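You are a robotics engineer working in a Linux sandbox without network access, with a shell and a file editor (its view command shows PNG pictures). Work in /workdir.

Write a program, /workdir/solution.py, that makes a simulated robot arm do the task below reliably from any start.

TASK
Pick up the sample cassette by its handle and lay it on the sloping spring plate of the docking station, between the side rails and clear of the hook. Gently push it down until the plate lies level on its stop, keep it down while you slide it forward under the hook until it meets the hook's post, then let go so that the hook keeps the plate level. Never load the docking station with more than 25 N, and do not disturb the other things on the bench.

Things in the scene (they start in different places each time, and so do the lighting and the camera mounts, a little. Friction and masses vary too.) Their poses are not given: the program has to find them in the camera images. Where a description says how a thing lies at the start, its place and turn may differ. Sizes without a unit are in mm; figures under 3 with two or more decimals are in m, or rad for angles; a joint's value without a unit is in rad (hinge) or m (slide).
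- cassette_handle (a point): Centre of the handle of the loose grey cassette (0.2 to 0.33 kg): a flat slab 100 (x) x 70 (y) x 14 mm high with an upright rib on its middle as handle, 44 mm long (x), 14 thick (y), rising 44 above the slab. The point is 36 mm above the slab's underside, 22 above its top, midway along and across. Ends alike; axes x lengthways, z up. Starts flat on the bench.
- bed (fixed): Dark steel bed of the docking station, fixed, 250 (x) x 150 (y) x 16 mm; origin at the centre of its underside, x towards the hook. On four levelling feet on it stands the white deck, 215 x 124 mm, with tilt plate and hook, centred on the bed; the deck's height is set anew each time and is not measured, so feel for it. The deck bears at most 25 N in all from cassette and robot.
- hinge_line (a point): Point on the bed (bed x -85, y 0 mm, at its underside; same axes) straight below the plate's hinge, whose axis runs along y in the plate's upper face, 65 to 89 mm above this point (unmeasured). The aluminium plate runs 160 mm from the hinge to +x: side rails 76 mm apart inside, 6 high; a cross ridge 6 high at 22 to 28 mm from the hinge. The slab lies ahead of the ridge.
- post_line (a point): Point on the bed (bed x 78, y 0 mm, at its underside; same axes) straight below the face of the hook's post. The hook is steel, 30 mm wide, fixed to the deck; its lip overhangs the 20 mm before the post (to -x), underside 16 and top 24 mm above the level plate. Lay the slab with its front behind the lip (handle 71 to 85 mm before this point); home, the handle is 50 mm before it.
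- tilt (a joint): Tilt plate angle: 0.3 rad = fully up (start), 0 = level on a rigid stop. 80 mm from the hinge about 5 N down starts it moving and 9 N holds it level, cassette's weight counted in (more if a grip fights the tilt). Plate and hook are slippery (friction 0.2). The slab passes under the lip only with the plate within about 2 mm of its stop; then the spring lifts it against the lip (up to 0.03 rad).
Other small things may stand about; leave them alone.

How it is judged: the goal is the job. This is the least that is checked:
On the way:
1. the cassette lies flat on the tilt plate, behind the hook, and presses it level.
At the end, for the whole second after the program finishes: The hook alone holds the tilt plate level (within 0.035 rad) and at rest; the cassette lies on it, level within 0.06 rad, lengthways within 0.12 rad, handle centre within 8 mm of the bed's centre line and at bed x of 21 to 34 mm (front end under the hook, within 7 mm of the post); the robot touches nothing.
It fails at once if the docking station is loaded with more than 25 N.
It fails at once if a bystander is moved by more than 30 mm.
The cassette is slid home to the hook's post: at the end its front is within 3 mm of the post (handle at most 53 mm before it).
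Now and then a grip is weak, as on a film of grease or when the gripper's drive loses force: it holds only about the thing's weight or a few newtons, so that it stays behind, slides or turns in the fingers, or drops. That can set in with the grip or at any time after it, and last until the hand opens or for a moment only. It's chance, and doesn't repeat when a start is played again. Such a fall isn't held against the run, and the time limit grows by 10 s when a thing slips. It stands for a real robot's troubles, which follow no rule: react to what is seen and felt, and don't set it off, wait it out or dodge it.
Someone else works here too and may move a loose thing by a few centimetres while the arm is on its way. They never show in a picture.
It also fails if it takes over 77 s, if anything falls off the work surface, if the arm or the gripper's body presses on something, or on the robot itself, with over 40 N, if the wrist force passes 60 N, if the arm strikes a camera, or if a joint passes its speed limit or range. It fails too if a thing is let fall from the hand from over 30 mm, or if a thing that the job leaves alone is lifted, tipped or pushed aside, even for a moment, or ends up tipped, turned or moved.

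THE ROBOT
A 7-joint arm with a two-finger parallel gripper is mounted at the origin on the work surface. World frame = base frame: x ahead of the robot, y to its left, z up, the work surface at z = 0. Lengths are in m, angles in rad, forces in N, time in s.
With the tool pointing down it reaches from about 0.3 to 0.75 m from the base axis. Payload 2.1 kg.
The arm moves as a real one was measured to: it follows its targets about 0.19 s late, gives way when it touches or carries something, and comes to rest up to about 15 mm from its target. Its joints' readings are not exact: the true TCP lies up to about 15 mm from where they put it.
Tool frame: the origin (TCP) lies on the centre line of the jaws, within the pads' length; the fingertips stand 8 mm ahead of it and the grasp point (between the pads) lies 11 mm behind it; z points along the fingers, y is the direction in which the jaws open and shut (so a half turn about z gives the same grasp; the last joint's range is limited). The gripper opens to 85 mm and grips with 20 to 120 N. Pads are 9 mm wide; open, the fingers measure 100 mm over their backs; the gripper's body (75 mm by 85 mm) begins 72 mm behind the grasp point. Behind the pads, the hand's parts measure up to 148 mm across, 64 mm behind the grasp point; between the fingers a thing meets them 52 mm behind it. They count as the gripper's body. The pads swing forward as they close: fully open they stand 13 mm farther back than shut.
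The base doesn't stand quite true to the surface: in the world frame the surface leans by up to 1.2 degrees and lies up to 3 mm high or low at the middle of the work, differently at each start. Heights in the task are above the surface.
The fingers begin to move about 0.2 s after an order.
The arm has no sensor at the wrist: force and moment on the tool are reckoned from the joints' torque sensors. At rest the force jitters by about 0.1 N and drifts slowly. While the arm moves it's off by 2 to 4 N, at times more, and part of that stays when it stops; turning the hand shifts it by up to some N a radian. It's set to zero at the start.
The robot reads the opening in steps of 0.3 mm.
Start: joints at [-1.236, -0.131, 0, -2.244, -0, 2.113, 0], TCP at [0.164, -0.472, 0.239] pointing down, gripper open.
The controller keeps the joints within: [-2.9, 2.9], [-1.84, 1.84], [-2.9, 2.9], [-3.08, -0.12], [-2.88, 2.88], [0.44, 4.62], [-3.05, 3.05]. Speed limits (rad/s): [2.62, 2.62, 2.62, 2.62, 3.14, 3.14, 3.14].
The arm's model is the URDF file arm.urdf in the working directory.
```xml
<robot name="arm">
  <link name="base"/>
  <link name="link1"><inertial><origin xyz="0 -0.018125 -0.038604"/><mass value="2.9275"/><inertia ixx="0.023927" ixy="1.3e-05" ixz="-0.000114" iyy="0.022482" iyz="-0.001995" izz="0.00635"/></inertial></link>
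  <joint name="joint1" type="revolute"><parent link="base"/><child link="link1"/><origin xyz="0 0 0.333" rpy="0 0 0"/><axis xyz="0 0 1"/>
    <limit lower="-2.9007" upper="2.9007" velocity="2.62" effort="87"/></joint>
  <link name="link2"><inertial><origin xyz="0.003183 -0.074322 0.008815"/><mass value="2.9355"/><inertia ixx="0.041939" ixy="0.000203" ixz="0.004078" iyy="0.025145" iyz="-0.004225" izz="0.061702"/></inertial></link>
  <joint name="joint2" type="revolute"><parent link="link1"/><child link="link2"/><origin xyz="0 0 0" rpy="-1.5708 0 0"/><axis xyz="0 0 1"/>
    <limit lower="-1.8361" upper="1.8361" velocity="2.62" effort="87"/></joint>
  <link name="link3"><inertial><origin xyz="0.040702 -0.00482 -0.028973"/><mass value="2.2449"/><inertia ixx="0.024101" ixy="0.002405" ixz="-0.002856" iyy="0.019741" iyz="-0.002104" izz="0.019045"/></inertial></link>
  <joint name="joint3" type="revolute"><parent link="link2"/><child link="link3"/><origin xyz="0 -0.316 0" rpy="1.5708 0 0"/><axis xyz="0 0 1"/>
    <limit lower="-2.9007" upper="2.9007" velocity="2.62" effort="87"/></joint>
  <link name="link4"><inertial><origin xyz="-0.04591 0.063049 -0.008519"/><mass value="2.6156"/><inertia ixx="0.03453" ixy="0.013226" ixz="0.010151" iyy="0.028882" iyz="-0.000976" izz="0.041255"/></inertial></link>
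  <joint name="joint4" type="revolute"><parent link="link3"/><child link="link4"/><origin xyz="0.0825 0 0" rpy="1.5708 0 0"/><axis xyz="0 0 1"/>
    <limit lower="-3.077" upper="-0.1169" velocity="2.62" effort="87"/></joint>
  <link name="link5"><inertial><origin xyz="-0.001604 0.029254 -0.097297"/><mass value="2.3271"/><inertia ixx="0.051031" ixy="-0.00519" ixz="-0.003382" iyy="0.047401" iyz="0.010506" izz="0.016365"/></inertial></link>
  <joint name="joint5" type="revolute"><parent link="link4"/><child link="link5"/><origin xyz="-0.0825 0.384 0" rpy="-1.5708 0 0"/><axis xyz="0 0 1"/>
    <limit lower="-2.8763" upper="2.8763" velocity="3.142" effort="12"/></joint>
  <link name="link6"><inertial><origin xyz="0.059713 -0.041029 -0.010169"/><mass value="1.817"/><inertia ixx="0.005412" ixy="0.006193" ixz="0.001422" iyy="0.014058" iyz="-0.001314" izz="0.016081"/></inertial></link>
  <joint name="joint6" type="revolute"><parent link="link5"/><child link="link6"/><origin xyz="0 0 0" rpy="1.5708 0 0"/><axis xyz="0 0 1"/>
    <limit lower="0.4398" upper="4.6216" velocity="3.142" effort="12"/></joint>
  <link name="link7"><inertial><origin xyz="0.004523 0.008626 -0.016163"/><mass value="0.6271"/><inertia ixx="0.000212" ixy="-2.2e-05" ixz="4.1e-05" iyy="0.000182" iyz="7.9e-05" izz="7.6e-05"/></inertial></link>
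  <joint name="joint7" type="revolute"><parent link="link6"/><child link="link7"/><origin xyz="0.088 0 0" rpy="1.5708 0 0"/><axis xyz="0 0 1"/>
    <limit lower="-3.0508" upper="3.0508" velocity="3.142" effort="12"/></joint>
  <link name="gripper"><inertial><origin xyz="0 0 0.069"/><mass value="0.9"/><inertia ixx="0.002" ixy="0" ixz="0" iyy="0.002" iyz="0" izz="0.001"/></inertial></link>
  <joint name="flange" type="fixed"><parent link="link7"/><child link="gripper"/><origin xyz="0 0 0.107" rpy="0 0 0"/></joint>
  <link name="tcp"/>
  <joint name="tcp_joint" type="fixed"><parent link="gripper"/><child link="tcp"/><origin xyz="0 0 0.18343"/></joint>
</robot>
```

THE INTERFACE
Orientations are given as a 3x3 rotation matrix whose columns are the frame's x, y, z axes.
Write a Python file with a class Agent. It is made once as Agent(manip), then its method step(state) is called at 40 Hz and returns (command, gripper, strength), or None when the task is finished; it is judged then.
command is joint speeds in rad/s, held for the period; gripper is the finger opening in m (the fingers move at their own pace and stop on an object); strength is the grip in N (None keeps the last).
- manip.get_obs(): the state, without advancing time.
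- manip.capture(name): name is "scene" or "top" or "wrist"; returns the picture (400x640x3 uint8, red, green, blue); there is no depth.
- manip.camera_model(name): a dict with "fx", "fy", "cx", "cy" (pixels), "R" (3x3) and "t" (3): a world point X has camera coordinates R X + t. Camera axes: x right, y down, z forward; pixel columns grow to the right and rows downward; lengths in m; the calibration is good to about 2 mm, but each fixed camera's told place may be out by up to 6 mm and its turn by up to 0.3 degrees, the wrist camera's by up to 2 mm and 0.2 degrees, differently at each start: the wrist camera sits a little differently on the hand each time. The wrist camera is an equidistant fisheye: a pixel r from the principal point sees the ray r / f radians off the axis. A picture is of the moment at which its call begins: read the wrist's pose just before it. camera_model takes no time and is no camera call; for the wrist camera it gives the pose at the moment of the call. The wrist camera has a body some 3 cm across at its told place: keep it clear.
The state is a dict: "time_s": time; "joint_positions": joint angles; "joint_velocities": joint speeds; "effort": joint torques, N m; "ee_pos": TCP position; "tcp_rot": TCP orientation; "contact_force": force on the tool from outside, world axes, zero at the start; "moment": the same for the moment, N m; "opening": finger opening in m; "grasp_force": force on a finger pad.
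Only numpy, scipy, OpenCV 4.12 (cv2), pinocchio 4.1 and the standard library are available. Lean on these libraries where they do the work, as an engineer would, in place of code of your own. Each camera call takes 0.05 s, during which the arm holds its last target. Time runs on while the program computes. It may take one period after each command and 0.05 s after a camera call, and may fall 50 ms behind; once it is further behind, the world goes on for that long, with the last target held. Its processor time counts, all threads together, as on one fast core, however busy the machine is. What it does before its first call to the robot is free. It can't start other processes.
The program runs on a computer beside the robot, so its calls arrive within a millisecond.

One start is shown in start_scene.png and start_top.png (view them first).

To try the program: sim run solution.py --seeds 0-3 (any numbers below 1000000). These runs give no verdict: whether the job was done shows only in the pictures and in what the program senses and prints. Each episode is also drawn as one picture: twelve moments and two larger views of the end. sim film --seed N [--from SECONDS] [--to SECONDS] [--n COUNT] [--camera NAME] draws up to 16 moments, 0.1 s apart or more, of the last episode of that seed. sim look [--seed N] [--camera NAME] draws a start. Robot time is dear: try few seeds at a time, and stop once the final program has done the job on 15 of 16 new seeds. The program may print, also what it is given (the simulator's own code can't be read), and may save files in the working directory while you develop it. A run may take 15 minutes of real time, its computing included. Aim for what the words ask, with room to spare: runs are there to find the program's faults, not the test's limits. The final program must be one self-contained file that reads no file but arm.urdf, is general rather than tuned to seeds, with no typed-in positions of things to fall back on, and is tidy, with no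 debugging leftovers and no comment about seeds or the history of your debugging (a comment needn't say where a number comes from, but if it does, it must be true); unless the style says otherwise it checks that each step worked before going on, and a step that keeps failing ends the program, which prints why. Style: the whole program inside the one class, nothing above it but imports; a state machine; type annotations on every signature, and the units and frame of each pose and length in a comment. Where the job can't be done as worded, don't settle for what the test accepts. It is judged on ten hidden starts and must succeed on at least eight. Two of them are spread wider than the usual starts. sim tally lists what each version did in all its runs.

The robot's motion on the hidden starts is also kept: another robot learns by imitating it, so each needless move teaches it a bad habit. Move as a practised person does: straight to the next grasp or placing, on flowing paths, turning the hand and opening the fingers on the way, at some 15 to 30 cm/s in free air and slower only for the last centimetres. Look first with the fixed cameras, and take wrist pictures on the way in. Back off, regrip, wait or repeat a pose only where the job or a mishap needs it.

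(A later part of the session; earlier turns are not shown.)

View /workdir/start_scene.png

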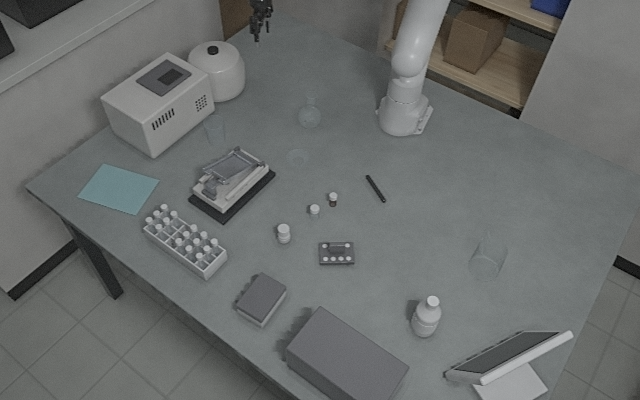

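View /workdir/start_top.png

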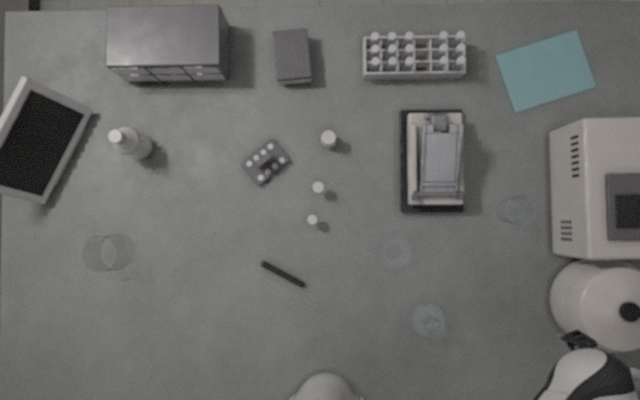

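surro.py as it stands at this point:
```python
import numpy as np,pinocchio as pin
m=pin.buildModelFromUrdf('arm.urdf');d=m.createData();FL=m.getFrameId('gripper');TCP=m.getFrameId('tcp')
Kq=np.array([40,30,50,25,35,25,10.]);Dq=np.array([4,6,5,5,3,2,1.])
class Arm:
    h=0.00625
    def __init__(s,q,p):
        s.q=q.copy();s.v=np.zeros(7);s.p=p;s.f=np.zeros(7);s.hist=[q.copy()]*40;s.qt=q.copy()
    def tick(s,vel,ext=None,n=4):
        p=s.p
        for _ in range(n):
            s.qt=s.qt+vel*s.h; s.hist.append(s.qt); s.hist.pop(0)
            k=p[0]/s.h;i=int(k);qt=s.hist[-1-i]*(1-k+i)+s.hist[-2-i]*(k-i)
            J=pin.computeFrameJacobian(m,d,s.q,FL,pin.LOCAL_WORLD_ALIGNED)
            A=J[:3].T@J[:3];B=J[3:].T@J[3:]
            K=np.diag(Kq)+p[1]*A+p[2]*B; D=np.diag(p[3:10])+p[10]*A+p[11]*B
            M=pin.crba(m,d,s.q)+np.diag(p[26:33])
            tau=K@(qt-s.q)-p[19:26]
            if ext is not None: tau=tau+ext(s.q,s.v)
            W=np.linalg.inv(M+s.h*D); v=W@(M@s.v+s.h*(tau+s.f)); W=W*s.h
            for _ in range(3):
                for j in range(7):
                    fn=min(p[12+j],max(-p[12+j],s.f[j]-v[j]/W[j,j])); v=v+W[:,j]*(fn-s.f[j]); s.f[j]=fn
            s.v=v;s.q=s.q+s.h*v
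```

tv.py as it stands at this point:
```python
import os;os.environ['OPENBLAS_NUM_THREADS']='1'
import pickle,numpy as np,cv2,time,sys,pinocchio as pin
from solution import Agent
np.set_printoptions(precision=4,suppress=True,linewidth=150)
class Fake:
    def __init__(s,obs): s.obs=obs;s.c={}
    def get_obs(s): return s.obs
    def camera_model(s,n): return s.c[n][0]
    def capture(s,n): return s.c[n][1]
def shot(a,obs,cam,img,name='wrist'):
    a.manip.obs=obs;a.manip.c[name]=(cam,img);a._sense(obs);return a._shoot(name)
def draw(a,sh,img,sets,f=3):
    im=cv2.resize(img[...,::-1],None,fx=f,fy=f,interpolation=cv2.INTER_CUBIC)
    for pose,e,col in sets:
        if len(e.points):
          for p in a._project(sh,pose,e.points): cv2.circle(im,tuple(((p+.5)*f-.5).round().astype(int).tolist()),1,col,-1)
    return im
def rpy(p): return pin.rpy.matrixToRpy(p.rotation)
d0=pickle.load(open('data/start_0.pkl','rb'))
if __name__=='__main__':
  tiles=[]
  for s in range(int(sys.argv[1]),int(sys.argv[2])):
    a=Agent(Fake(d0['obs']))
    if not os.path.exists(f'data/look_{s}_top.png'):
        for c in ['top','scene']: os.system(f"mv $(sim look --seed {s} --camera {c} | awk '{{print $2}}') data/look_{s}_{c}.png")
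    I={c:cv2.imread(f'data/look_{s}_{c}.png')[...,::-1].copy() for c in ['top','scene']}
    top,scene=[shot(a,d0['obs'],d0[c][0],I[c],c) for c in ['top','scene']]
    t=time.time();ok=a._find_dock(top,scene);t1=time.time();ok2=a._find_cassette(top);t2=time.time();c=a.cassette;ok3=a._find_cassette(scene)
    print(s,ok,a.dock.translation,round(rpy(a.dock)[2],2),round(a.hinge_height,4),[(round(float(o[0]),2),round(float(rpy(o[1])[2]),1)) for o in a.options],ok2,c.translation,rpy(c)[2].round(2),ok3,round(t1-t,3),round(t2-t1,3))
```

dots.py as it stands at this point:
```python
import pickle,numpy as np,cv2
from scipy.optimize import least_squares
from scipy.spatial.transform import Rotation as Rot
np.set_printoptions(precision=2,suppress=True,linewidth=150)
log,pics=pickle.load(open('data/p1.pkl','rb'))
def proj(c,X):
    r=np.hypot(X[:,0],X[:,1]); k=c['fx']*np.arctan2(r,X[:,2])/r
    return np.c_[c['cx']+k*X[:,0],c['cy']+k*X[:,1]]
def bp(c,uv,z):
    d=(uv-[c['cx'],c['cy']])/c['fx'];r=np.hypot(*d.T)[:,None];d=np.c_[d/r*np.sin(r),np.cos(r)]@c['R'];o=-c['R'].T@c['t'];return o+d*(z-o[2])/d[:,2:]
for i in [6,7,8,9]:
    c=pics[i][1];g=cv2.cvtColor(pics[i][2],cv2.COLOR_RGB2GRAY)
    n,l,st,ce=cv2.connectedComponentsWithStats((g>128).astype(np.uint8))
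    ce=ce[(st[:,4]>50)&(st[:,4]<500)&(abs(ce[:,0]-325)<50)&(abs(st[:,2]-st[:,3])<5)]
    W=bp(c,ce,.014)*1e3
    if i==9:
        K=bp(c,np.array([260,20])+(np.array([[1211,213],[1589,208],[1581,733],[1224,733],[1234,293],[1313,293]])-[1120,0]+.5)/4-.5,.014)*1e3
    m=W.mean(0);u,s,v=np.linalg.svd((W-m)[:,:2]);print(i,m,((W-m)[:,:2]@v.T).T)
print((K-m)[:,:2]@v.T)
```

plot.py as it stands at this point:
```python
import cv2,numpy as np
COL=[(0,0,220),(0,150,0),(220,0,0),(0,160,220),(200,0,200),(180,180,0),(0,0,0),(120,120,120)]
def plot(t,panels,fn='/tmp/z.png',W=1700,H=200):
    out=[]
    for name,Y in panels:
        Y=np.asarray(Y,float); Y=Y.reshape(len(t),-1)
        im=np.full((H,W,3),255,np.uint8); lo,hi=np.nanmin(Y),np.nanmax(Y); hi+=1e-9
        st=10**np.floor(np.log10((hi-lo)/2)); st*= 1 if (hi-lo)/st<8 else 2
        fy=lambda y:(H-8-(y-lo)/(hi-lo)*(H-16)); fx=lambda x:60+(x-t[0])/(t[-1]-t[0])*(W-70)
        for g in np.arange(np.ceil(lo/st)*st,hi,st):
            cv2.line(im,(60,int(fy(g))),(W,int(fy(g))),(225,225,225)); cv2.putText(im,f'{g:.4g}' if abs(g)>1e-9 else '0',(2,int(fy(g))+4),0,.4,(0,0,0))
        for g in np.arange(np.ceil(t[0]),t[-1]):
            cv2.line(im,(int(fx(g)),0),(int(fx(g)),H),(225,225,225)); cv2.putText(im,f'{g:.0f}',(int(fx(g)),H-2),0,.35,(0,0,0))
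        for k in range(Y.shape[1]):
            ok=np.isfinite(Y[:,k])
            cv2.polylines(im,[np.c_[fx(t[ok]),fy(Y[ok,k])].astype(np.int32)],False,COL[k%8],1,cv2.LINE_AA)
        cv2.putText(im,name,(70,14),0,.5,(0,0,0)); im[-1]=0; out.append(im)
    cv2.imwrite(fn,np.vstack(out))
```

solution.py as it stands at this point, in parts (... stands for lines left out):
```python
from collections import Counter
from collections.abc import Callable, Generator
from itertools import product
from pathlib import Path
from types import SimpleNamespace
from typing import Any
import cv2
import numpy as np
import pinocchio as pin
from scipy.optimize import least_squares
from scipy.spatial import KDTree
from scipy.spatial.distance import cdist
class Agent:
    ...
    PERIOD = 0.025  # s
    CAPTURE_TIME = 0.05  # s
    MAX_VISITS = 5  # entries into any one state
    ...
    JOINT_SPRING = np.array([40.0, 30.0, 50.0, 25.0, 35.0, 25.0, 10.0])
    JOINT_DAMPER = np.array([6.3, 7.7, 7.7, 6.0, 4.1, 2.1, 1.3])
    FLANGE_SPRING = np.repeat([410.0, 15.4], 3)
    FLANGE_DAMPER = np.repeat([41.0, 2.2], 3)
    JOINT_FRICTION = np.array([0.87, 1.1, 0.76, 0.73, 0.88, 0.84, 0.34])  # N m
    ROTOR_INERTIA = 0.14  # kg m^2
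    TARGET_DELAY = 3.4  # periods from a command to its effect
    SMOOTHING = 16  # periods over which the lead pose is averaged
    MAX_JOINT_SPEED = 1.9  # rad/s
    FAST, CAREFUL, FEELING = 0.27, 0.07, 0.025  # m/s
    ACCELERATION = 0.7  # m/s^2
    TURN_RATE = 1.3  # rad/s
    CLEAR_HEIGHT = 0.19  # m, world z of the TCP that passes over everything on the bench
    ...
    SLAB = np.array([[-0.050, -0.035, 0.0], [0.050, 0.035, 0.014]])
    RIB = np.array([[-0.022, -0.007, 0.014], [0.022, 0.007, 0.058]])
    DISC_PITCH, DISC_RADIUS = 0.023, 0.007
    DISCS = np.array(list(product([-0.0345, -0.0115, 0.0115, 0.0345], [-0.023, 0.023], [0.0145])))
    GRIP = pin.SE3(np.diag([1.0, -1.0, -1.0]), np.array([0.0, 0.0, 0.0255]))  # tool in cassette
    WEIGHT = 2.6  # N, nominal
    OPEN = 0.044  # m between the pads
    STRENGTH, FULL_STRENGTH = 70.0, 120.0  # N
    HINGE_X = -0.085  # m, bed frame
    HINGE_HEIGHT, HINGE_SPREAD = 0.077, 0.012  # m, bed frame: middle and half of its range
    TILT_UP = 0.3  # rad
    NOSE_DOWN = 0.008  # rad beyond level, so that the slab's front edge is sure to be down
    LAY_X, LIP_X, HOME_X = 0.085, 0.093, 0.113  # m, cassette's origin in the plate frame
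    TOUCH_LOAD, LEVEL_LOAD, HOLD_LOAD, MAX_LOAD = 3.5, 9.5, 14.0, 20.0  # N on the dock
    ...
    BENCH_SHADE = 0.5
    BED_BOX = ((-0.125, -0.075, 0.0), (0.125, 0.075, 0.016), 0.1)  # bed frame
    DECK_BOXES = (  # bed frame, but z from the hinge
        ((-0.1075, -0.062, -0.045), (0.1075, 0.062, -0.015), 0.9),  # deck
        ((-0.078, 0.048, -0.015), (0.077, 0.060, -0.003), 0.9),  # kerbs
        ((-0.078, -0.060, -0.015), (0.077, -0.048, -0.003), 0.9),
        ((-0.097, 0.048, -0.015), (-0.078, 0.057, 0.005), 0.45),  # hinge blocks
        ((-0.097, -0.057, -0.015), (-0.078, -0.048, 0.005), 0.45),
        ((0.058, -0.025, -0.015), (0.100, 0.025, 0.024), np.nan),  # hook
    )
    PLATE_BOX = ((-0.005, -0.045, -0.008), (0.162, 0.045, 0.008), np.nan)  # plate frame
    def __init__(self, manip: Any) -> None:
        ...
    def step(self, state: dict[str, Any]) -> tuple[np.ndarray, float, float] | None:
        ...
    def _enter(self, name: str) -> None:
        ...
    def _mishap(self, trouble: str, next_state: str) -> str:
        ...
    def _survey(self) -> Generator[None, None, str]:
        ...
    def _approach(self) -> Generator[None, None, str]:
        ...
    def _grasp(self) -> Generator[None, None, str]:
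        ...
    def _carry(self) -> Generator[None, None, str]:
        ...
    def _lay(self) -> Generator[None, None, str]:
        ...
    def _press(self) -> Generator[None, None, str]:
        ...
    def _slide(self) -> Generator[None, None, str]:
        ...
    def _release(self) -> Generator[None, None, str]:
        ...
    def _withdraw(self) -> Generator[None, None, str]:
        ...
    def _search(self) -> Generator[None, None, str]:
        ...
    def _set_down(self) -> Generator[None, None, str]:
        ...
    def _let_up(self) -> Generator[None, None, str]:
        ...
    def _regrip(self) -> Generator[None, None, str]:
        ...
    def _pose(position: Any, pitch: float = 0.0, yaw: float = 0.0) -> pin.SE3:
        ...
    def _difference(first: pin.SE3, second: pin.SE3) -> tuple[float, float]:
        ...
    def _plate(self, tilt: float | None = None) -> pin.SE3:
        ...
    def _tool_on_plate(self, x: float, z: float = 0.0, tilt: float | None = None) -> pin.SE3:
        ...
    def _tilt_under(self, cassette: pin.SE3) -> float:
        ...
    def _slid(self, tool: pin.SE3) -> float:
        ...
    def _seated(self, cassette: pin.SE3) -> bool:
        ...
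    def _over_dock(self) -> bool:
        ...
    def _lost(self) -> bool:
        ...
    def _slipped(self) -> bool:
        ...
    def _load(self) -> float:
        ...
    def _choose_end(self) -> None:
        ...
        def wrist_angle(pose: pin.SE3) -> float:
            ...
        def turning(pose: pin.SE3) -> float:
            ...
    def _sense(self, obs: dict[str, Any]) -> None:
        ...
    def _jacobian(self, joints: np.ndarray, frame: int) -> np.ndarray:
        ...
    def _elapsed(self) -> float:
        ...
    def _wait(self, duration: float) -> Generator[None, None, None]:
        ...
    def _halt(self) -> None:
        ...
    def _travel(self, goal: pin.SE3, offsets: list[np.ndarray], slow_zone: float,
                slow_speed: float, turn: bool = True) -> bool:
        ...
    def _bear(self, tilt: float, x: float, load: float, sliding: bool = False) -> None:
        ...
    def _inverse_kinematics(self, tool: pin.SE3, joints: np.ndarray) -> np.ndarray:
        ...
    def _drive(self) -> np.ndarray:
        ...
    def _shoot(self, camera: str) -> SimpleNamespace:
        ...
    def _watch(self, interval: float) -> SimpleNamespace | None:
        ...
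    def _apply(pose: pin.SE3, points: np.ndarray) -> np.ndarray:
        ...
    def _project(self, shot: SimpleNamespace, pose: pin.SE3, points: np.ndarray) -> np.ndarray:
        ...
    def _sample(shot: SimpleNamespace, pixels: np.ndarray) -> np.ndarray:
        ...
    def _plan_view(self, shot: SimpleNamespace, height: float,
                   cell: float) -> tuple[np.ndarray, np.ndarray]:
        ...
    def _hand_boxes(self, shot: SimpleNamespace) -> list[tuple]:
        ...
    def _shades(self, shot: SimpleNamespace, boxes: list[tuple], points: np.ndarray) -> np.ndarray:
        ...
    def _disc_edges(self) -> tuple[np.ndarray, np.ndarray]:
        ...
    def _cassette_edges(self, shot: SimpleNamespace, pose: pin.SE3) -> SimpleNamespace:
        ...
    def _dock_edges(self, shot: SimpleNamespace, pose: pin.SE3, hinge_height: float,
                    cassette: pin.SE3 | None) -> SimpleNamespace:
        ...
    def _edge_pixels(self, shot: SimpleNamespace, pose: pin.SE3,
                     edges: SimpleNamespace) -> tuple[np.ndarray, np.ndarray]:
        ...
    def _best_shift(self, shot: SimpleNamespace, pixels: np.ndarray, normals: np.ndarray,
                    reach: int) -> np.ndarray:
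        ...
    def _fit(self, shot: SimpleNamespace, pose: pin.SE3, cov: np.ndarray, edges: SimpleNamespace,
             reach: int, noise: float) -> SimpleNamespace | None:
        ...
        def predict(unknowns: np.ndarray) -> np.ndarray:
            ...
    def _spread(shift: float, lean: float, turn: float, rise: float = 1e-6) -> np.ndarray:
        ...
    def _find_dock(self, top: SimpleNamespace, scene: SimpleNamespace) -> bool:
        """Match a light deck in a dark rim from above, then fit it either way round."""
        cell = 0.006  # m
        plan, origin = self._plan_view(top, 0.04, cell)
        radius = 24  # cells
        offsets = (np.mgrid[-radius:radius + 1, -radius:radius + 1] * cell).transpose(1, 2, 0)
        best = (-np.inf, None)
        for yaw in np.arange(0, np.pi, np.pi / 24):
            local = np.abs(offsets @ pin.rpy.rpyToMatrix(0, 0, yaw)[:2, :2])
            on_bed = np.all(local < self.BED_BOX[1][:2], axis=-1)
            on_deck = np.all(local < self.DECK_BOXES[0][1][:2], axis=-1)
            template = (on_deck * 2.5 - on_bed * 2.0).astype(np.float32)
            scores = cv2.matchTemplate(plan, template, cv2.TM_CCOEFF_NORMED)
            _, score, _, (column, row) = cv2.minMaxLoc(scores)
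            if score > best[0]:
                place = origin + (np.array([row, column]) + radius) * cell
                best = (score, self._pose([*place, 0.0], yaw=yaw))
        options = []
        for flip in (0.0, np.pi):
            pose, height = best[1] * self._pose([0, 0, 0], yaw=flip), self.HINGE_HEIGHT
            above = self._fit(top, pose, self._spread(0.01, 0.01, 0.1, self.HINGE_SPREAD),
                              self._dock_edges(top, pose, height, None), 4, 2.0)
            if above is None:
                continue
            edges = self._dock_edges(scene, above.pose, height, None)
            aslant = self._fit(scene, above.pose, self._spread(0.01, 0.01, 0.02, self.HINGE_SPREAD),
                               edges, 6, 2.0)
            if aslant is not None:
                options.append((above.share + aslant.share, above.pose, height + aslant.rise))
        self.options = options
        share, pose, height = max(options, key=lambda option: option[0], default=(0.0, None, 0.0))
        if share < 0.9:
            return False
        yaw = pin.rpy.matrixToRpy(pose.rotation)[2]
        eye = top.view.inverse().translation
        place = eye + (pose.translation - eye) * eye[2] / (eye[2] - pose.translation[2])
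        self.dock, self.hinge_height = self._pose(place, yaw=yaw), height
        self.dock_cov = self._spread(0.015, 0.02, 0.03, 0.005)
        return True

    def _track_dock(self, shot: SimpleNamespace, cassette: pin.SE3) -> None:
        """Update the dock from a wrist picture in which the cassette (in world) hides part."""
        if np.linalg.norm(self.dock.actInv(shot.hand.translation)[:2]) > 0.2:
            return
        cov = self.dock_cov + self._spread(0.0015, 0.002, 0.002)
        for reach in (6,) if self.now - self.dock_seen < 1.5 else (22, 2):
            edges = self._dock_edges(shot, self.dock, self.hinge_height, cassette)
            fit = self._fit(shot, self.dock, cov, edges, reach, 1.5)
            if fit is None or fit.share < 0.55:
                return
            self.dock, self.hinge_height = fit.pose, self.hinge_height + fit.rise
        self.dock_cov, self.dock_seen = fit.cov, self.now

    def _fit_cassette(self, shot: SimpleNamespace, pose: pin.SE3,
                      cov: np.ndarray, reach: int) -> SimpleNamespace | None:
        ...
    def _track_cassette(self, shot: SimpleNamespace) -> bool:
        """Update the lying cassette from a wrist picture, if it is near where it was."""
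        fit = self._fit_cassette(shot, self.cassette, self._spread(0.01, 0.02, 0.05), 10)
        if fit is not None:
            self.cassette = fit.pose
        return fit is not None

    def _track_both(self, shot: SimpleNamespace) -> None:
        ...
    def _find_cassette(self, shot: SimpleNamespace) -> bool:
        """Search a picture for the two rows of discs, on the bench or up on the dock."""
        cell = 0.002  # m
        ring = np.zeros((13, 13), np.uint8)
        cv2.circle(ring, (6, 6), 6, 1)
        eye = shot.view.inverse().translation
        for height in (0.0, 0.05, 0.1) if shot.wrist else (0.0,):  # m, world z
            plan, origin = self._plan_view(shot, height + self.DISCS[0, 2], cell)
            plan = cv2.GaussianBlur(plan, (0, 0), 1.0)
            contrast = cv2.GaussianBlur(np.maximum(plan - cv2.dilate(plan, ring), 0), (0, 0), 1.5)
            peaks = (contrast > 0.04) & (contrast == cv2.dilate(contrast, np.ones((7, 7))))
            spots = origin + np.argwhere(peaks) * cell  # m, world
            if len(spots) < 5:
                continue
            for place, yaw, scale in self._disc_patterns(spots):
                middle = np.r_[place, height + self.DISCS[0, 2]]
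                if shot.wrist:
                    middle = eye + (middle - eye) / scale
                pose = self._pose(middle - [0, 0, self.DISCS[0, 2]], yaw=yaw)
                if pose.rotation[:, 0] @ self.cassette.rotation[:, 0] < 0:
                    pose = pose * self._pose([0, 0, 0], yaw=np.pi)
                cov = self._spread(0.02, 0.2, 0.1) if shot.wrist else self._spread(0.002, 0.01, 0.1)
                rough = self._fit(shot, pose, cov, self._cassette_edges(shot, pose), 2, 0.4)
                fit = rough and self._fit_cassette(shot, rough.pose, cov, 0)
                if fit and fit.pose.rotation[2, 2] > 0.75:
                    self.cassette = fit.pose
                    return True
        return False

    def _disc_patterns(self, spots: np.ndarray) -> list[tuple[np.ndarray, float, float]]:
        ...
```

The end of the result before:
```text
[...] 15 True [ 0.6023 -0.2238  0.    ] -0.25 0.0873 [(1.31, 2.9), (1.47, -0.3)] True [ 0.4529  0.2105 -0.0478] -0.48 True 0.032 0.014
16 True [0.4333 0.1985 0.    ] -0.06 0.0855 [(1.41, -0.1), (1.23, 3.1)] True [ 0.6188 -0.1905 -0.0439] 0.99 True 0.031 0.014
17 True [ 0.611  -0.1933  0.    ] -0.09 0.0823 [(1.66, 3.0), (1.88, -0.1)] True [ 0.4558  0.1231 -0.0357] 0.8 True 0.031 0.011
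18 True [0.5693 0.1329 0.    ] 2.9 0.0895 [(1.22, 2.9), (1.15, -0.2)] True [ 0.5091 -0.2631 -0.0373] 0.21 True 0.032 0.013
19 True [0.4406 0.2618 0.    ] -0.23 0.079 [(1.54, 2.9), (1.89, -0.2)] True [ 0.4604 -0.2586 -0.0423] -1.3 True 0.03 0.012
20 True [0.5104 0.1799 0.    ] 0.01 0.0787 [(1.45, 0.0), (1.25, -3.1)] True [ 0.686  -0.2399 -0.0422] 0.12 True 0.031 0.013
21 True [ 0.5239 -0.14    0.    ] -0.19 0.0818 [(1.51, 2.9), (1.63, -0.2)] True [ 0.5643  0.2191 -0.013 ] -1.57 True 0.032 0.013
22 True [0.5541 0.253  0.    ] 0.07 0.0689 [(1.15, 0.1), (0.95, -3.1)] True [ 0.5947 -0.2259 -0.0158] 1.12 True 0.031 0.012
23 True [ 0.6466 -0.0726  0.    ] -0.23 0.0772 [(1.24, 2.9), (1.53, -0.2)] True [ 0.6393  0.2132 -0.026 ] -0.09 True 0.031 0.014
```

```bash
cd /workdir; python3 - <<'E'
s=open('solution.py').read()
a=s.index("        options = []\n        for flip"); b=s.index("    def _track_dock")
s=s[:a]+'''        pose, height = best[1], self.HINGE_HEIGHT
        for _ in range(2):
            fit = self._fit(top, pose, self._spread(0.01, 0.005, 0.1, self.HINGE_SPREAD),
                            self._dock_edges(top, pose, height, None), 4, 2.0)
            if fit is None or fit.share < 0.4:
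                return False
            place = self._at_height(top, fit.pose.act(np.array([0.0, 0.0, 0.04])), 0.04)
            pose = self._pose([*place[:2], 0.0], yaw=pin.rpy.matrixToRpy(fit.pose.rotation)[2])
            self.margin = self._hinge_contrast(top, pose)
            if self._hinge_contrast(top, pose) < 0:
                pose = pose * self._pose([0, 0, 0], yaw=np.pi)
        self.share = fit.share
        fit = self._fit(scene, pose, self._spread(0.01, 0.01, 0.02, self.HINGE_SPREAD),
                        self._dock_edges(scene, pose, height, None), 6, 2.0)
        if fit is not None and fit.share > 0.6:
            height += np.clip(fit.rise, -self.HINGE_SPREAD, self.HINGE_SPREAD)
        self.dock, self.hinge_height = pose, height
        self.dock_cov = self._spread(0.015, 0.02, 0.03, 0.006)
        return True

    def _hinge_contrast(self, top: SimpleNamespace, pose: pin.SE3) -> float:
        """Positive if the bed (in world) is the right way round: at the hinge the deck has dark
        corners and a light middle, at the hook the reverse."""
        x, y = np.meshgrid([-0.096, -0.090, -0.084], [-0.052, 0.052, -0.006, 0.006])
        x[2:] -= 0.009
        rear = np.stack([x, y, np.full_like(x, self.HINGE_HEIGHT - 0.005)], axis=-1)
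        rear_shade, front_shade = (np.log(self._sample(top, self._project(top, pose, end)) + 10)
                                   for end in (rear, rear * [-1, 1, 1]))
        return float((front_shade - rear_shade).mean(axis=1) @ [1, 1, -0.5, -0.5])

    @staticmethod
    def _at_height(shot: SimpleNamespace, point: np.ndarray, height: float) -> np.ndarray:
        """Where the camera's line of sight to a point (m, world) is at height (m, world z)."""
        eye = shot.view.inverse().translation
        return eye + (point - eye) * (height - eye[2]) / (point[2] - eye[2])

'''+s[b:]
s=s.replace("""                    self.cassette = fit.pose
                    return True
        return False""","""                    self.cassette = fit.pose if shot.wrist else pose
                    return True
        return False""")
open('solution.py','w').write(s)
s=open('tv.py').read()
s=s.replace("[(round(float(o[0]),2),round(float(rpy(o[1])[2]),1)) for o in a.options]","round(a.margin,2),round(a.share,2)")
open('tv.py','w').write(s)
E
python3 tv.py 0 60
cat > tv2.py <<'E'
from tv import *
log,pics=pickle.load(open('data/p1.pkl','rb'))
a=Agent(Fake(d0['obs']))
top,scene=[shot(a,d0['obs'],*d0[c],c) for c in ['top','scene']]
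a._find_dock(top,scene);a._find_cassette(top);D=a.dock;h=a.hinge_height;cov=a.dock_cov;T=[]
for i in range(6):
    a.dock,a.hinge_height,a.dock_cov,a.dock_seen=D,h,cov,-99
    sh=shot(a,*pics[i]);t=time.time();a._track_dock(sh,None);print(i,a.dock.translation,rpy(a.dock),a.hinge_height,np.sqrt(np.diag(a.dock_cov)),time.time()-t)
    T.append(draw(a,sh,pics[i][2],[(a.dock,a._dock_edges(sh,a.dock,a.hinge_height,None),(0,0,255))])[:900,540:1440])
for i in range(6,11):
    sh=shot(a,*pics[i]);t=time.time();ok=a._track_cassette(sh);print(i,ok,a.cassette.translation,rpy(a.cassette),time.time()-t);t=time.time();ok=a._find_cassette(sh);print(i,ok,a.cassette.translation,rpy(a.cassette),time.time()-t)
cv2.imwrite('/tmp/z.png',np.vstack([np.hstack(T[1:3]),np.hstack(T[3:5])]))
E
python3 tv2.py
```

View /tmp/z.png

```text
0 True [ 0.4723 -0.246   0.    ] -0.25 0.0679 1.16 0.88 True [0.5457 0.3205 0.    ] -1.32 True 0.029 0.012
1 True [0.4494 0.2461 0.    ] 0.23 0.0792 1.07 0.62 True [ 0.5676 -0.0959  0.    ] 0.96 True 0.026 0.011
2 True [ 0.5237 -0.2716  0.    ] -0.23 0.071 0.95 0.83 True [0.5614 0.1381 0.    ] 0.04 True 0.025 0.011
3 True [0.5095 0.1482 0.    ] 0.02 0.077 0.85 0.69 True [ 0.6383 -0.3355  0.    ] -1.41 True 0.025 0.011
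4 True [ 0.5584 -0.1507  0.    ] -0.23 0.0796 0.93 0.85 True [0.4832 0.265  0.    ] -0.85 False 0.026 0.011
5 True [0.4001 0.2818 0.    ] -0.1 0.073 0.84 0.8 True [ 0.5996 -0.1633  0.    ] 1.04 True 0.026 0.012
6 True [ 0.5623 -0.2025  0.    ] -0.08 0.087 0.79 0.83 True [0.5795 0.198  0.    ] -0.19 True 0.024 0.011
7 True [0.6229 0.1555 0.    ] -0.17 0.077 0.83 0.79 True [ 0.4752 -0.1727  0.    ] 0.31 True 0.024 0.01
8 True [ 0.5571 -0.1313  0.    ] 0.11 0.0795 1.1 0.86 True [0.5685 0.1297 0.    ] -0.56 True 0.025 0.01
9 True [0.5537 0.2155 0.    ] 0.15 0.0719 1.04 0.75 True [ 0.593  -0.2053  0.    ] 0.43 True 0.024 0.011
10 True [ 0.6478 -0.1     0.    ] -0.21 0.077 1.13 0.94 True [0.5595 0.1772 0.    ] -0.45 True 0.024 0.011
11 True [ 0.5284 -0.1649  0.    ] -0.24 0.08 0.87 0.85 True [0.397  0.1165 0.    ] -0.48 True 0.024 0.011
12 True [0.5429 0.1823 0.    ] -0.18 0.0804 1.02 0.84 True [ 0.6022 -0.1293  0.    ] 0.99 True 0.024 0.01
13 True [0.4848 0.157  0.    ] -0.11 0.0869 0.77 0.77 True [ 0.7008 -0.0635  0.    ] -1.08 True 0.024 0.011
14 True [0.5616 0.0845 0.    ] 0.15 0.0712 0.97 0.86 True [ 0.5563 -0.1624  0.    ] 1.38 True 0.025 0.011
15 True [ 0.6024 -0.2239  0.    ] -0.25 0.0875 0.87 0.44 True [0.4525 0.202  0.    ] -0.48 True 0.025 0.011
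16 True [0.4332 0.1983 0.    ] -0.07 0.077 0.85 0.71 True [ 0.6122 -0.185   0.    ] 0.98 True 0.026 0.012
17 True [ 0.611  -0.1934  0.    ] -0.09 0.0825 1.38 0.94 True [0.4548 0.1192 0.    ] 0.8 True 0.025 0.012
18 True [0.5694 0.1332 0.    ] -0.24 0.077 1.04 0.79 True [ 0.507 -0.256  0.   ] 0.2 True 0.025 0.011
19 True [0.4406 0.2616 0.    ] -0.23 0.0787 0.91 0.89 True [ 0.46   -0.2515  0.    ] -1.29 True 0.024 0.011
20 True [0.5103 0.1799 0.    ] 0.01 0.0762 1.31 0.74 True [ 0.6783 -0.2328  0.    ] 0.13 True 0.025 0.012
21 True [ 0.5243 -0.1398  0.    ] -0.19 0.0817 0.92 0.74 True [0.5637 0.2167 0.    ] -1.57 True 0.025 0.01
22 True [0.5541 0.2531 0.    ] 0.07 0.077 0.73 0.67 True [ 0.5925 -0.2233  0.    ] 1.11 True 0.024 0.01
23 True [ 0.647  -0.0726  0.    ] -0.22 0.0775 0.62 0.69 True [0.6365 0.2082 0.    ] -0.13 True 0.025 0.011
24 True [0.5043 0.1285 0.    ] -0.03 0.077 0.7 0.85 True [ 0.4795 -0.1245  0.    ] -1.46 True 0.025 0.012
25 True [ 0.5142 -0.2189  0.    ] -0.05 0.0882 0.49 0.64 True [0.4702 0.054  0.    ] -0.32 True 0.026 0.011
26 True [ 0.626  -0.1818  0.    ] 0.07 0.077 1.14 0.8 True [0.6465 0.2193 0.    ] 1.16 True 0.025 0.011
27 True [0.6444 0.136  0.    ] -0.11 0.077 0.72 0.83 True [ 0.702  -0.1993  0.    ] 0.88 True 0.026 0.013
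28 True [ 0.6116 -0.0896  0.    ] -0.26 0.089 0.66 0.85 True [0.5855 0.233  0.    ] -0.66 True 0.026 0.012
29 True [ 0.5408 -0.227   0.    ] -0.1 0.077 1.07 0.75 True [0.436  0.0472 0.    ] 0.05 True 0.025 0.011
30 True [ 0.6129 -0.1042  0.    ] 0.07 0.0844 0.84 0.68 True [0.6596 0.159  0.    ] -0.86 True 0.026 0.011
31 True [0.4433 0.235  0.    ] -0.04 0.089 0.92 0.84 True [ 0.4782 -0.111   0.    ] 0.19 True 0.025 0.01
0 [ 0.4728 -0.265   0.0052] [-0.0224  0.0013 -0.2367] 0.06688935199992799 [0.0004 0.0003 0.0016 0.0084 0.0095 0.0031 0.0021] 0.012700796127319336
1 [ 0.4748 -0.2596  0.0067] [-0.0285 -0.0041 -0.233 ] 0.0666953757749773 [0.0003 0.0002 0.001  0.0064 0.0067 0.0027 0.0014] 0.01325845718383789
2 [ 0.4737 -0.2627  0.0043] [-0.0234 -0.0012 -0.2348] 0.06686586662249702 [0.0004 0.0002 0.001  0.0061 0.0092 0.0028 0.0013] 0.013148784637451172
3 [ 0.4725 -0.2595  0.0045] [-0.0084  0.0105 -0.235 ] 0.06442089334240553 [0.0003 0.0003 0.0009 0.009  0.0094 0.003  0.0012] 0.012927055358886719
4 [ 0.4733 -0.2602  0.0061] [-0.0074  0.0013 -0.2349] 0.06382816648922053 [0.0003 0.0003 0.0009 0.0115 0.0099 0.0034 0.0012] 0.012449026107788086
5 [ 0.472  -0.2606  0.005 ] [-0.0225 -0.0057 -0.2329] 0.06569265369775358 [0.0006 0.0005 0.0034 0.0113 0.0126 0.0039 0.0035] 0.013022899627685547
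6 True [0.5526 0.3079 0.0007] [ 0.0078  0.002  -1.3258] 0.004155158996582031
6 True [0.5527 0.308  0.0011] [ 0.0194  0.0044 -1.3243] 0.007982730865478516
7 True [0.5505 0.3103 0.0045] [ 0.0247  0.0043 -1.3181] 0.003772258758544922
7 True [0.5505 0.3102 0.0045] [ 0.0246  0.0032 -1.3182] 0.007946014404296875
8 True [0.5496 0.3115 0.0055] [ 0.0188  0.0233 -1.3177] 0.0034182071685791016
8 True [0.5496 0.3116 0.0057] [ 0.0209  0.0322 -1.3174] 0.00761866569519043
9 True [0.5484 0.3122 0.0042] [ 0.0261  0.0107 -1.3176] 0.0034503936767578125
9 True [0.5485 0.3122 0.0042] [ 0.0331  0.002  -1.319 ] 0.007609367370605469
10 True [0.5548 0.3174 0.007 ] [ 0.0304 -0.0007 -1.3159] 0.003642559051513672
10 True [0.5552 0.3173 0.0069] [ 0.0386 -0.0104 -1.3183] 0.007387399673461914
Traceback (most recent call last):
  File "/workdir/tv.py", line 29, in <module>
    print(s,ok,a.dock.translation,round(rpy(a.dock)[2],2),round(a.hinge_height,4),round(a.margin,2),round(a.share,2),ok2,c.translation,rpy(c)[2].round(2),ok3,round(t1-t,3),round(t2-t1,3))
                                                                                        ^^^^^^^^
AttributeError: 'Agent' object has no attribute 'margin'
```

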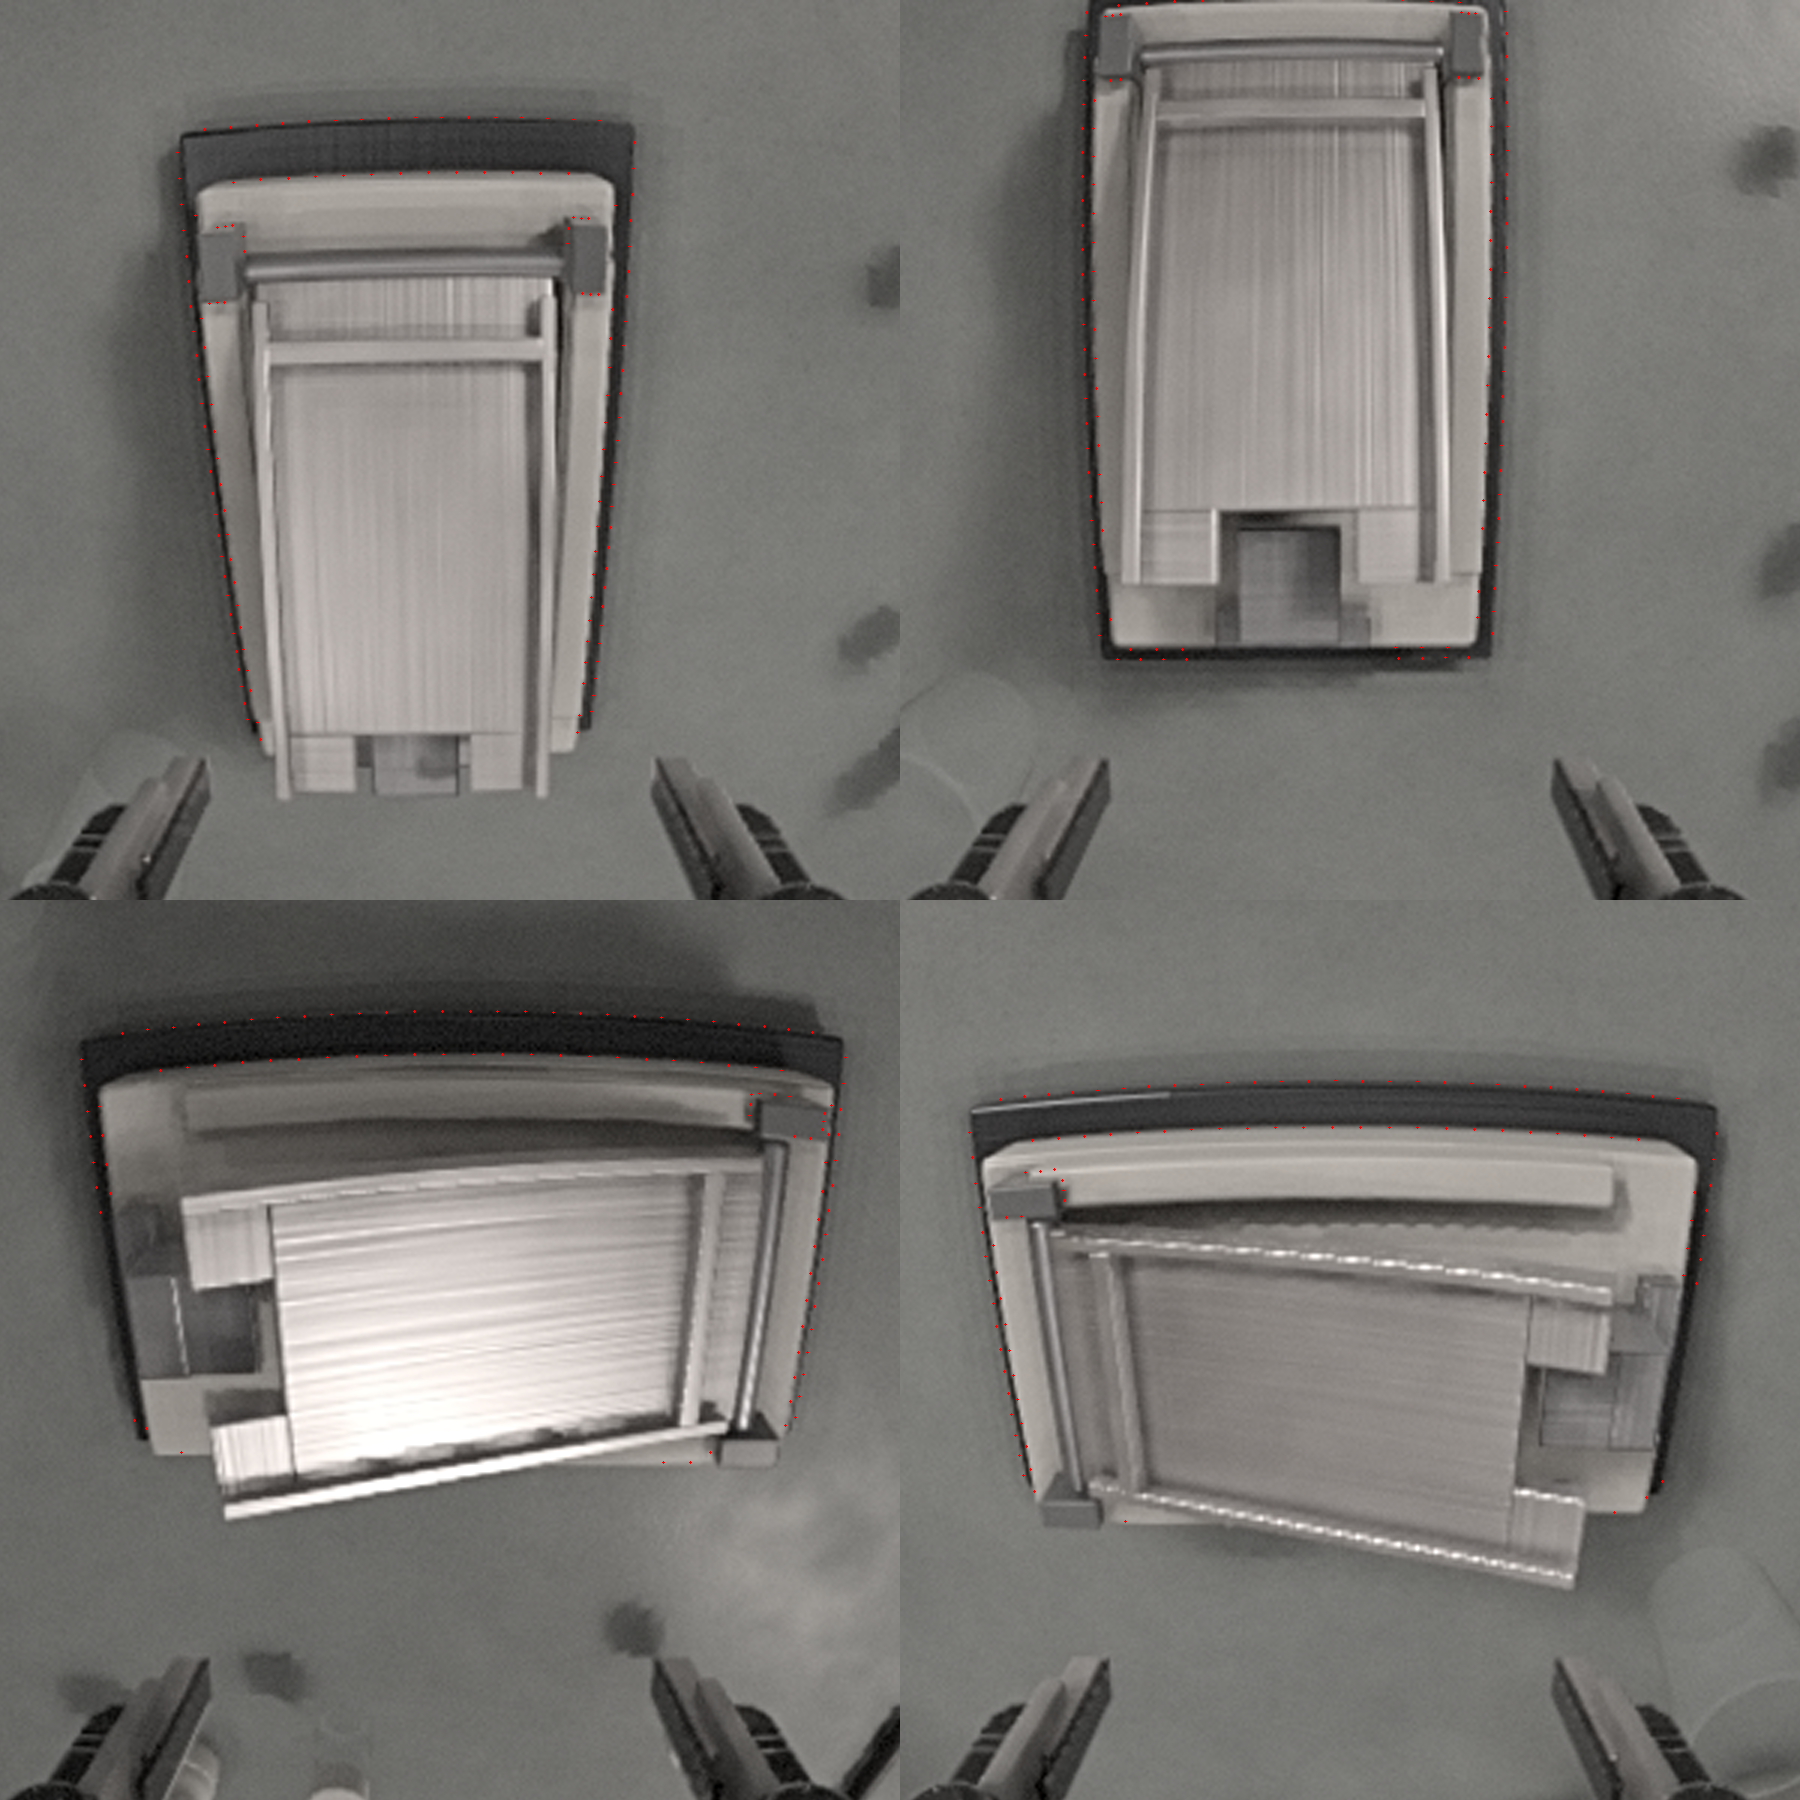

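```bash
cd /workdir; cat > tc.py <<'E'
from tv import *
import surro
from plot import plot
p=np.load('data/arm.npy');
if len(sys.argv)>1: p[12:19]*=float(sys.argv[1])
arm=surro.Arm(d0['obs']['joint_positions'],p)
class M:
    t=0
    def get_obs(s):
        pin.framesForwardKinematics(surro.m,surro.d,arm.q);T=surro.d.oMf[surro.TCP]
        return dict(time_s=s.t,joint_positions=arm.q+1e-4*np.random.randn(7),joint_velocities=arm.v,ee_pos=T.translation.copy(),tcp_rot=T.rotation.copy(),contact_force=np.zeros(3),opening=.04,grasp_force=0)
    def camera_model(s,n): return d0[n][0]
    def capture(s,n): arm.tick(np.zeros(7),n=8);s.t+=.05;return d0[n][1]
m=M();a=Agent(m);L=[]
def act():
    g=a._pose([.55,.3,0],yaw=-1.3)*a.GRIP;off=[np.array([-.04,-.08,.165]),np.array([0,0,.075]),np.zeros(3)]
    while m.t<5.5:
        if m.t>2:a._watch(.25)
        a._travel(g,off,.02,a.CAREFUL);a.g=g;yield
    a.dock=a._pose([.47,-.25,0],yaw=-.24);a.cassette=g*a.GRIP.inverse();a.g=a._tool_on_plate(.085,.016)
    a._track_both=lambda s:None; a.dock_seen=99;a.WEIGHT=0
    yield from a._carry();print('carry end',m.t)
    for i in range(60):
        a.lead=a._tool_on_plate(.085,.016-i*.025*.025);yield
    yield from a._wait(2)
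    return 'done'
a.activity=act()
while True:
    r=a.step(m.get_obs())
    if r is None:break
    e=a.g.actInv(a.hand)
    L.append(np.r_[m.t,a.hand.translation,np.linalg.norm(a.velocity),np.clip(e.translation*1e3,-6,6),np.clip(pin.log3(e.rotation),-.03,.03),r[0],a.torque_trim])
    arm.tick(r[0]);m.t+=.025
L=np.array(L);plot(L[:,0],[('p',L[:,1:4]),('v',L[:,4]),('e',L[:,5:8]),('er',L[:,8:11]),('cmd',L[:,11:18]),('trim',L[:,18:])],H=250)
E
python3 tc.py
```

View /tmp/z.png

View /workdir/data/look_32_top.png

```text
carry end 8.62500000000004
12.1 s: done, the cassette is home and the hook holds the plate
```

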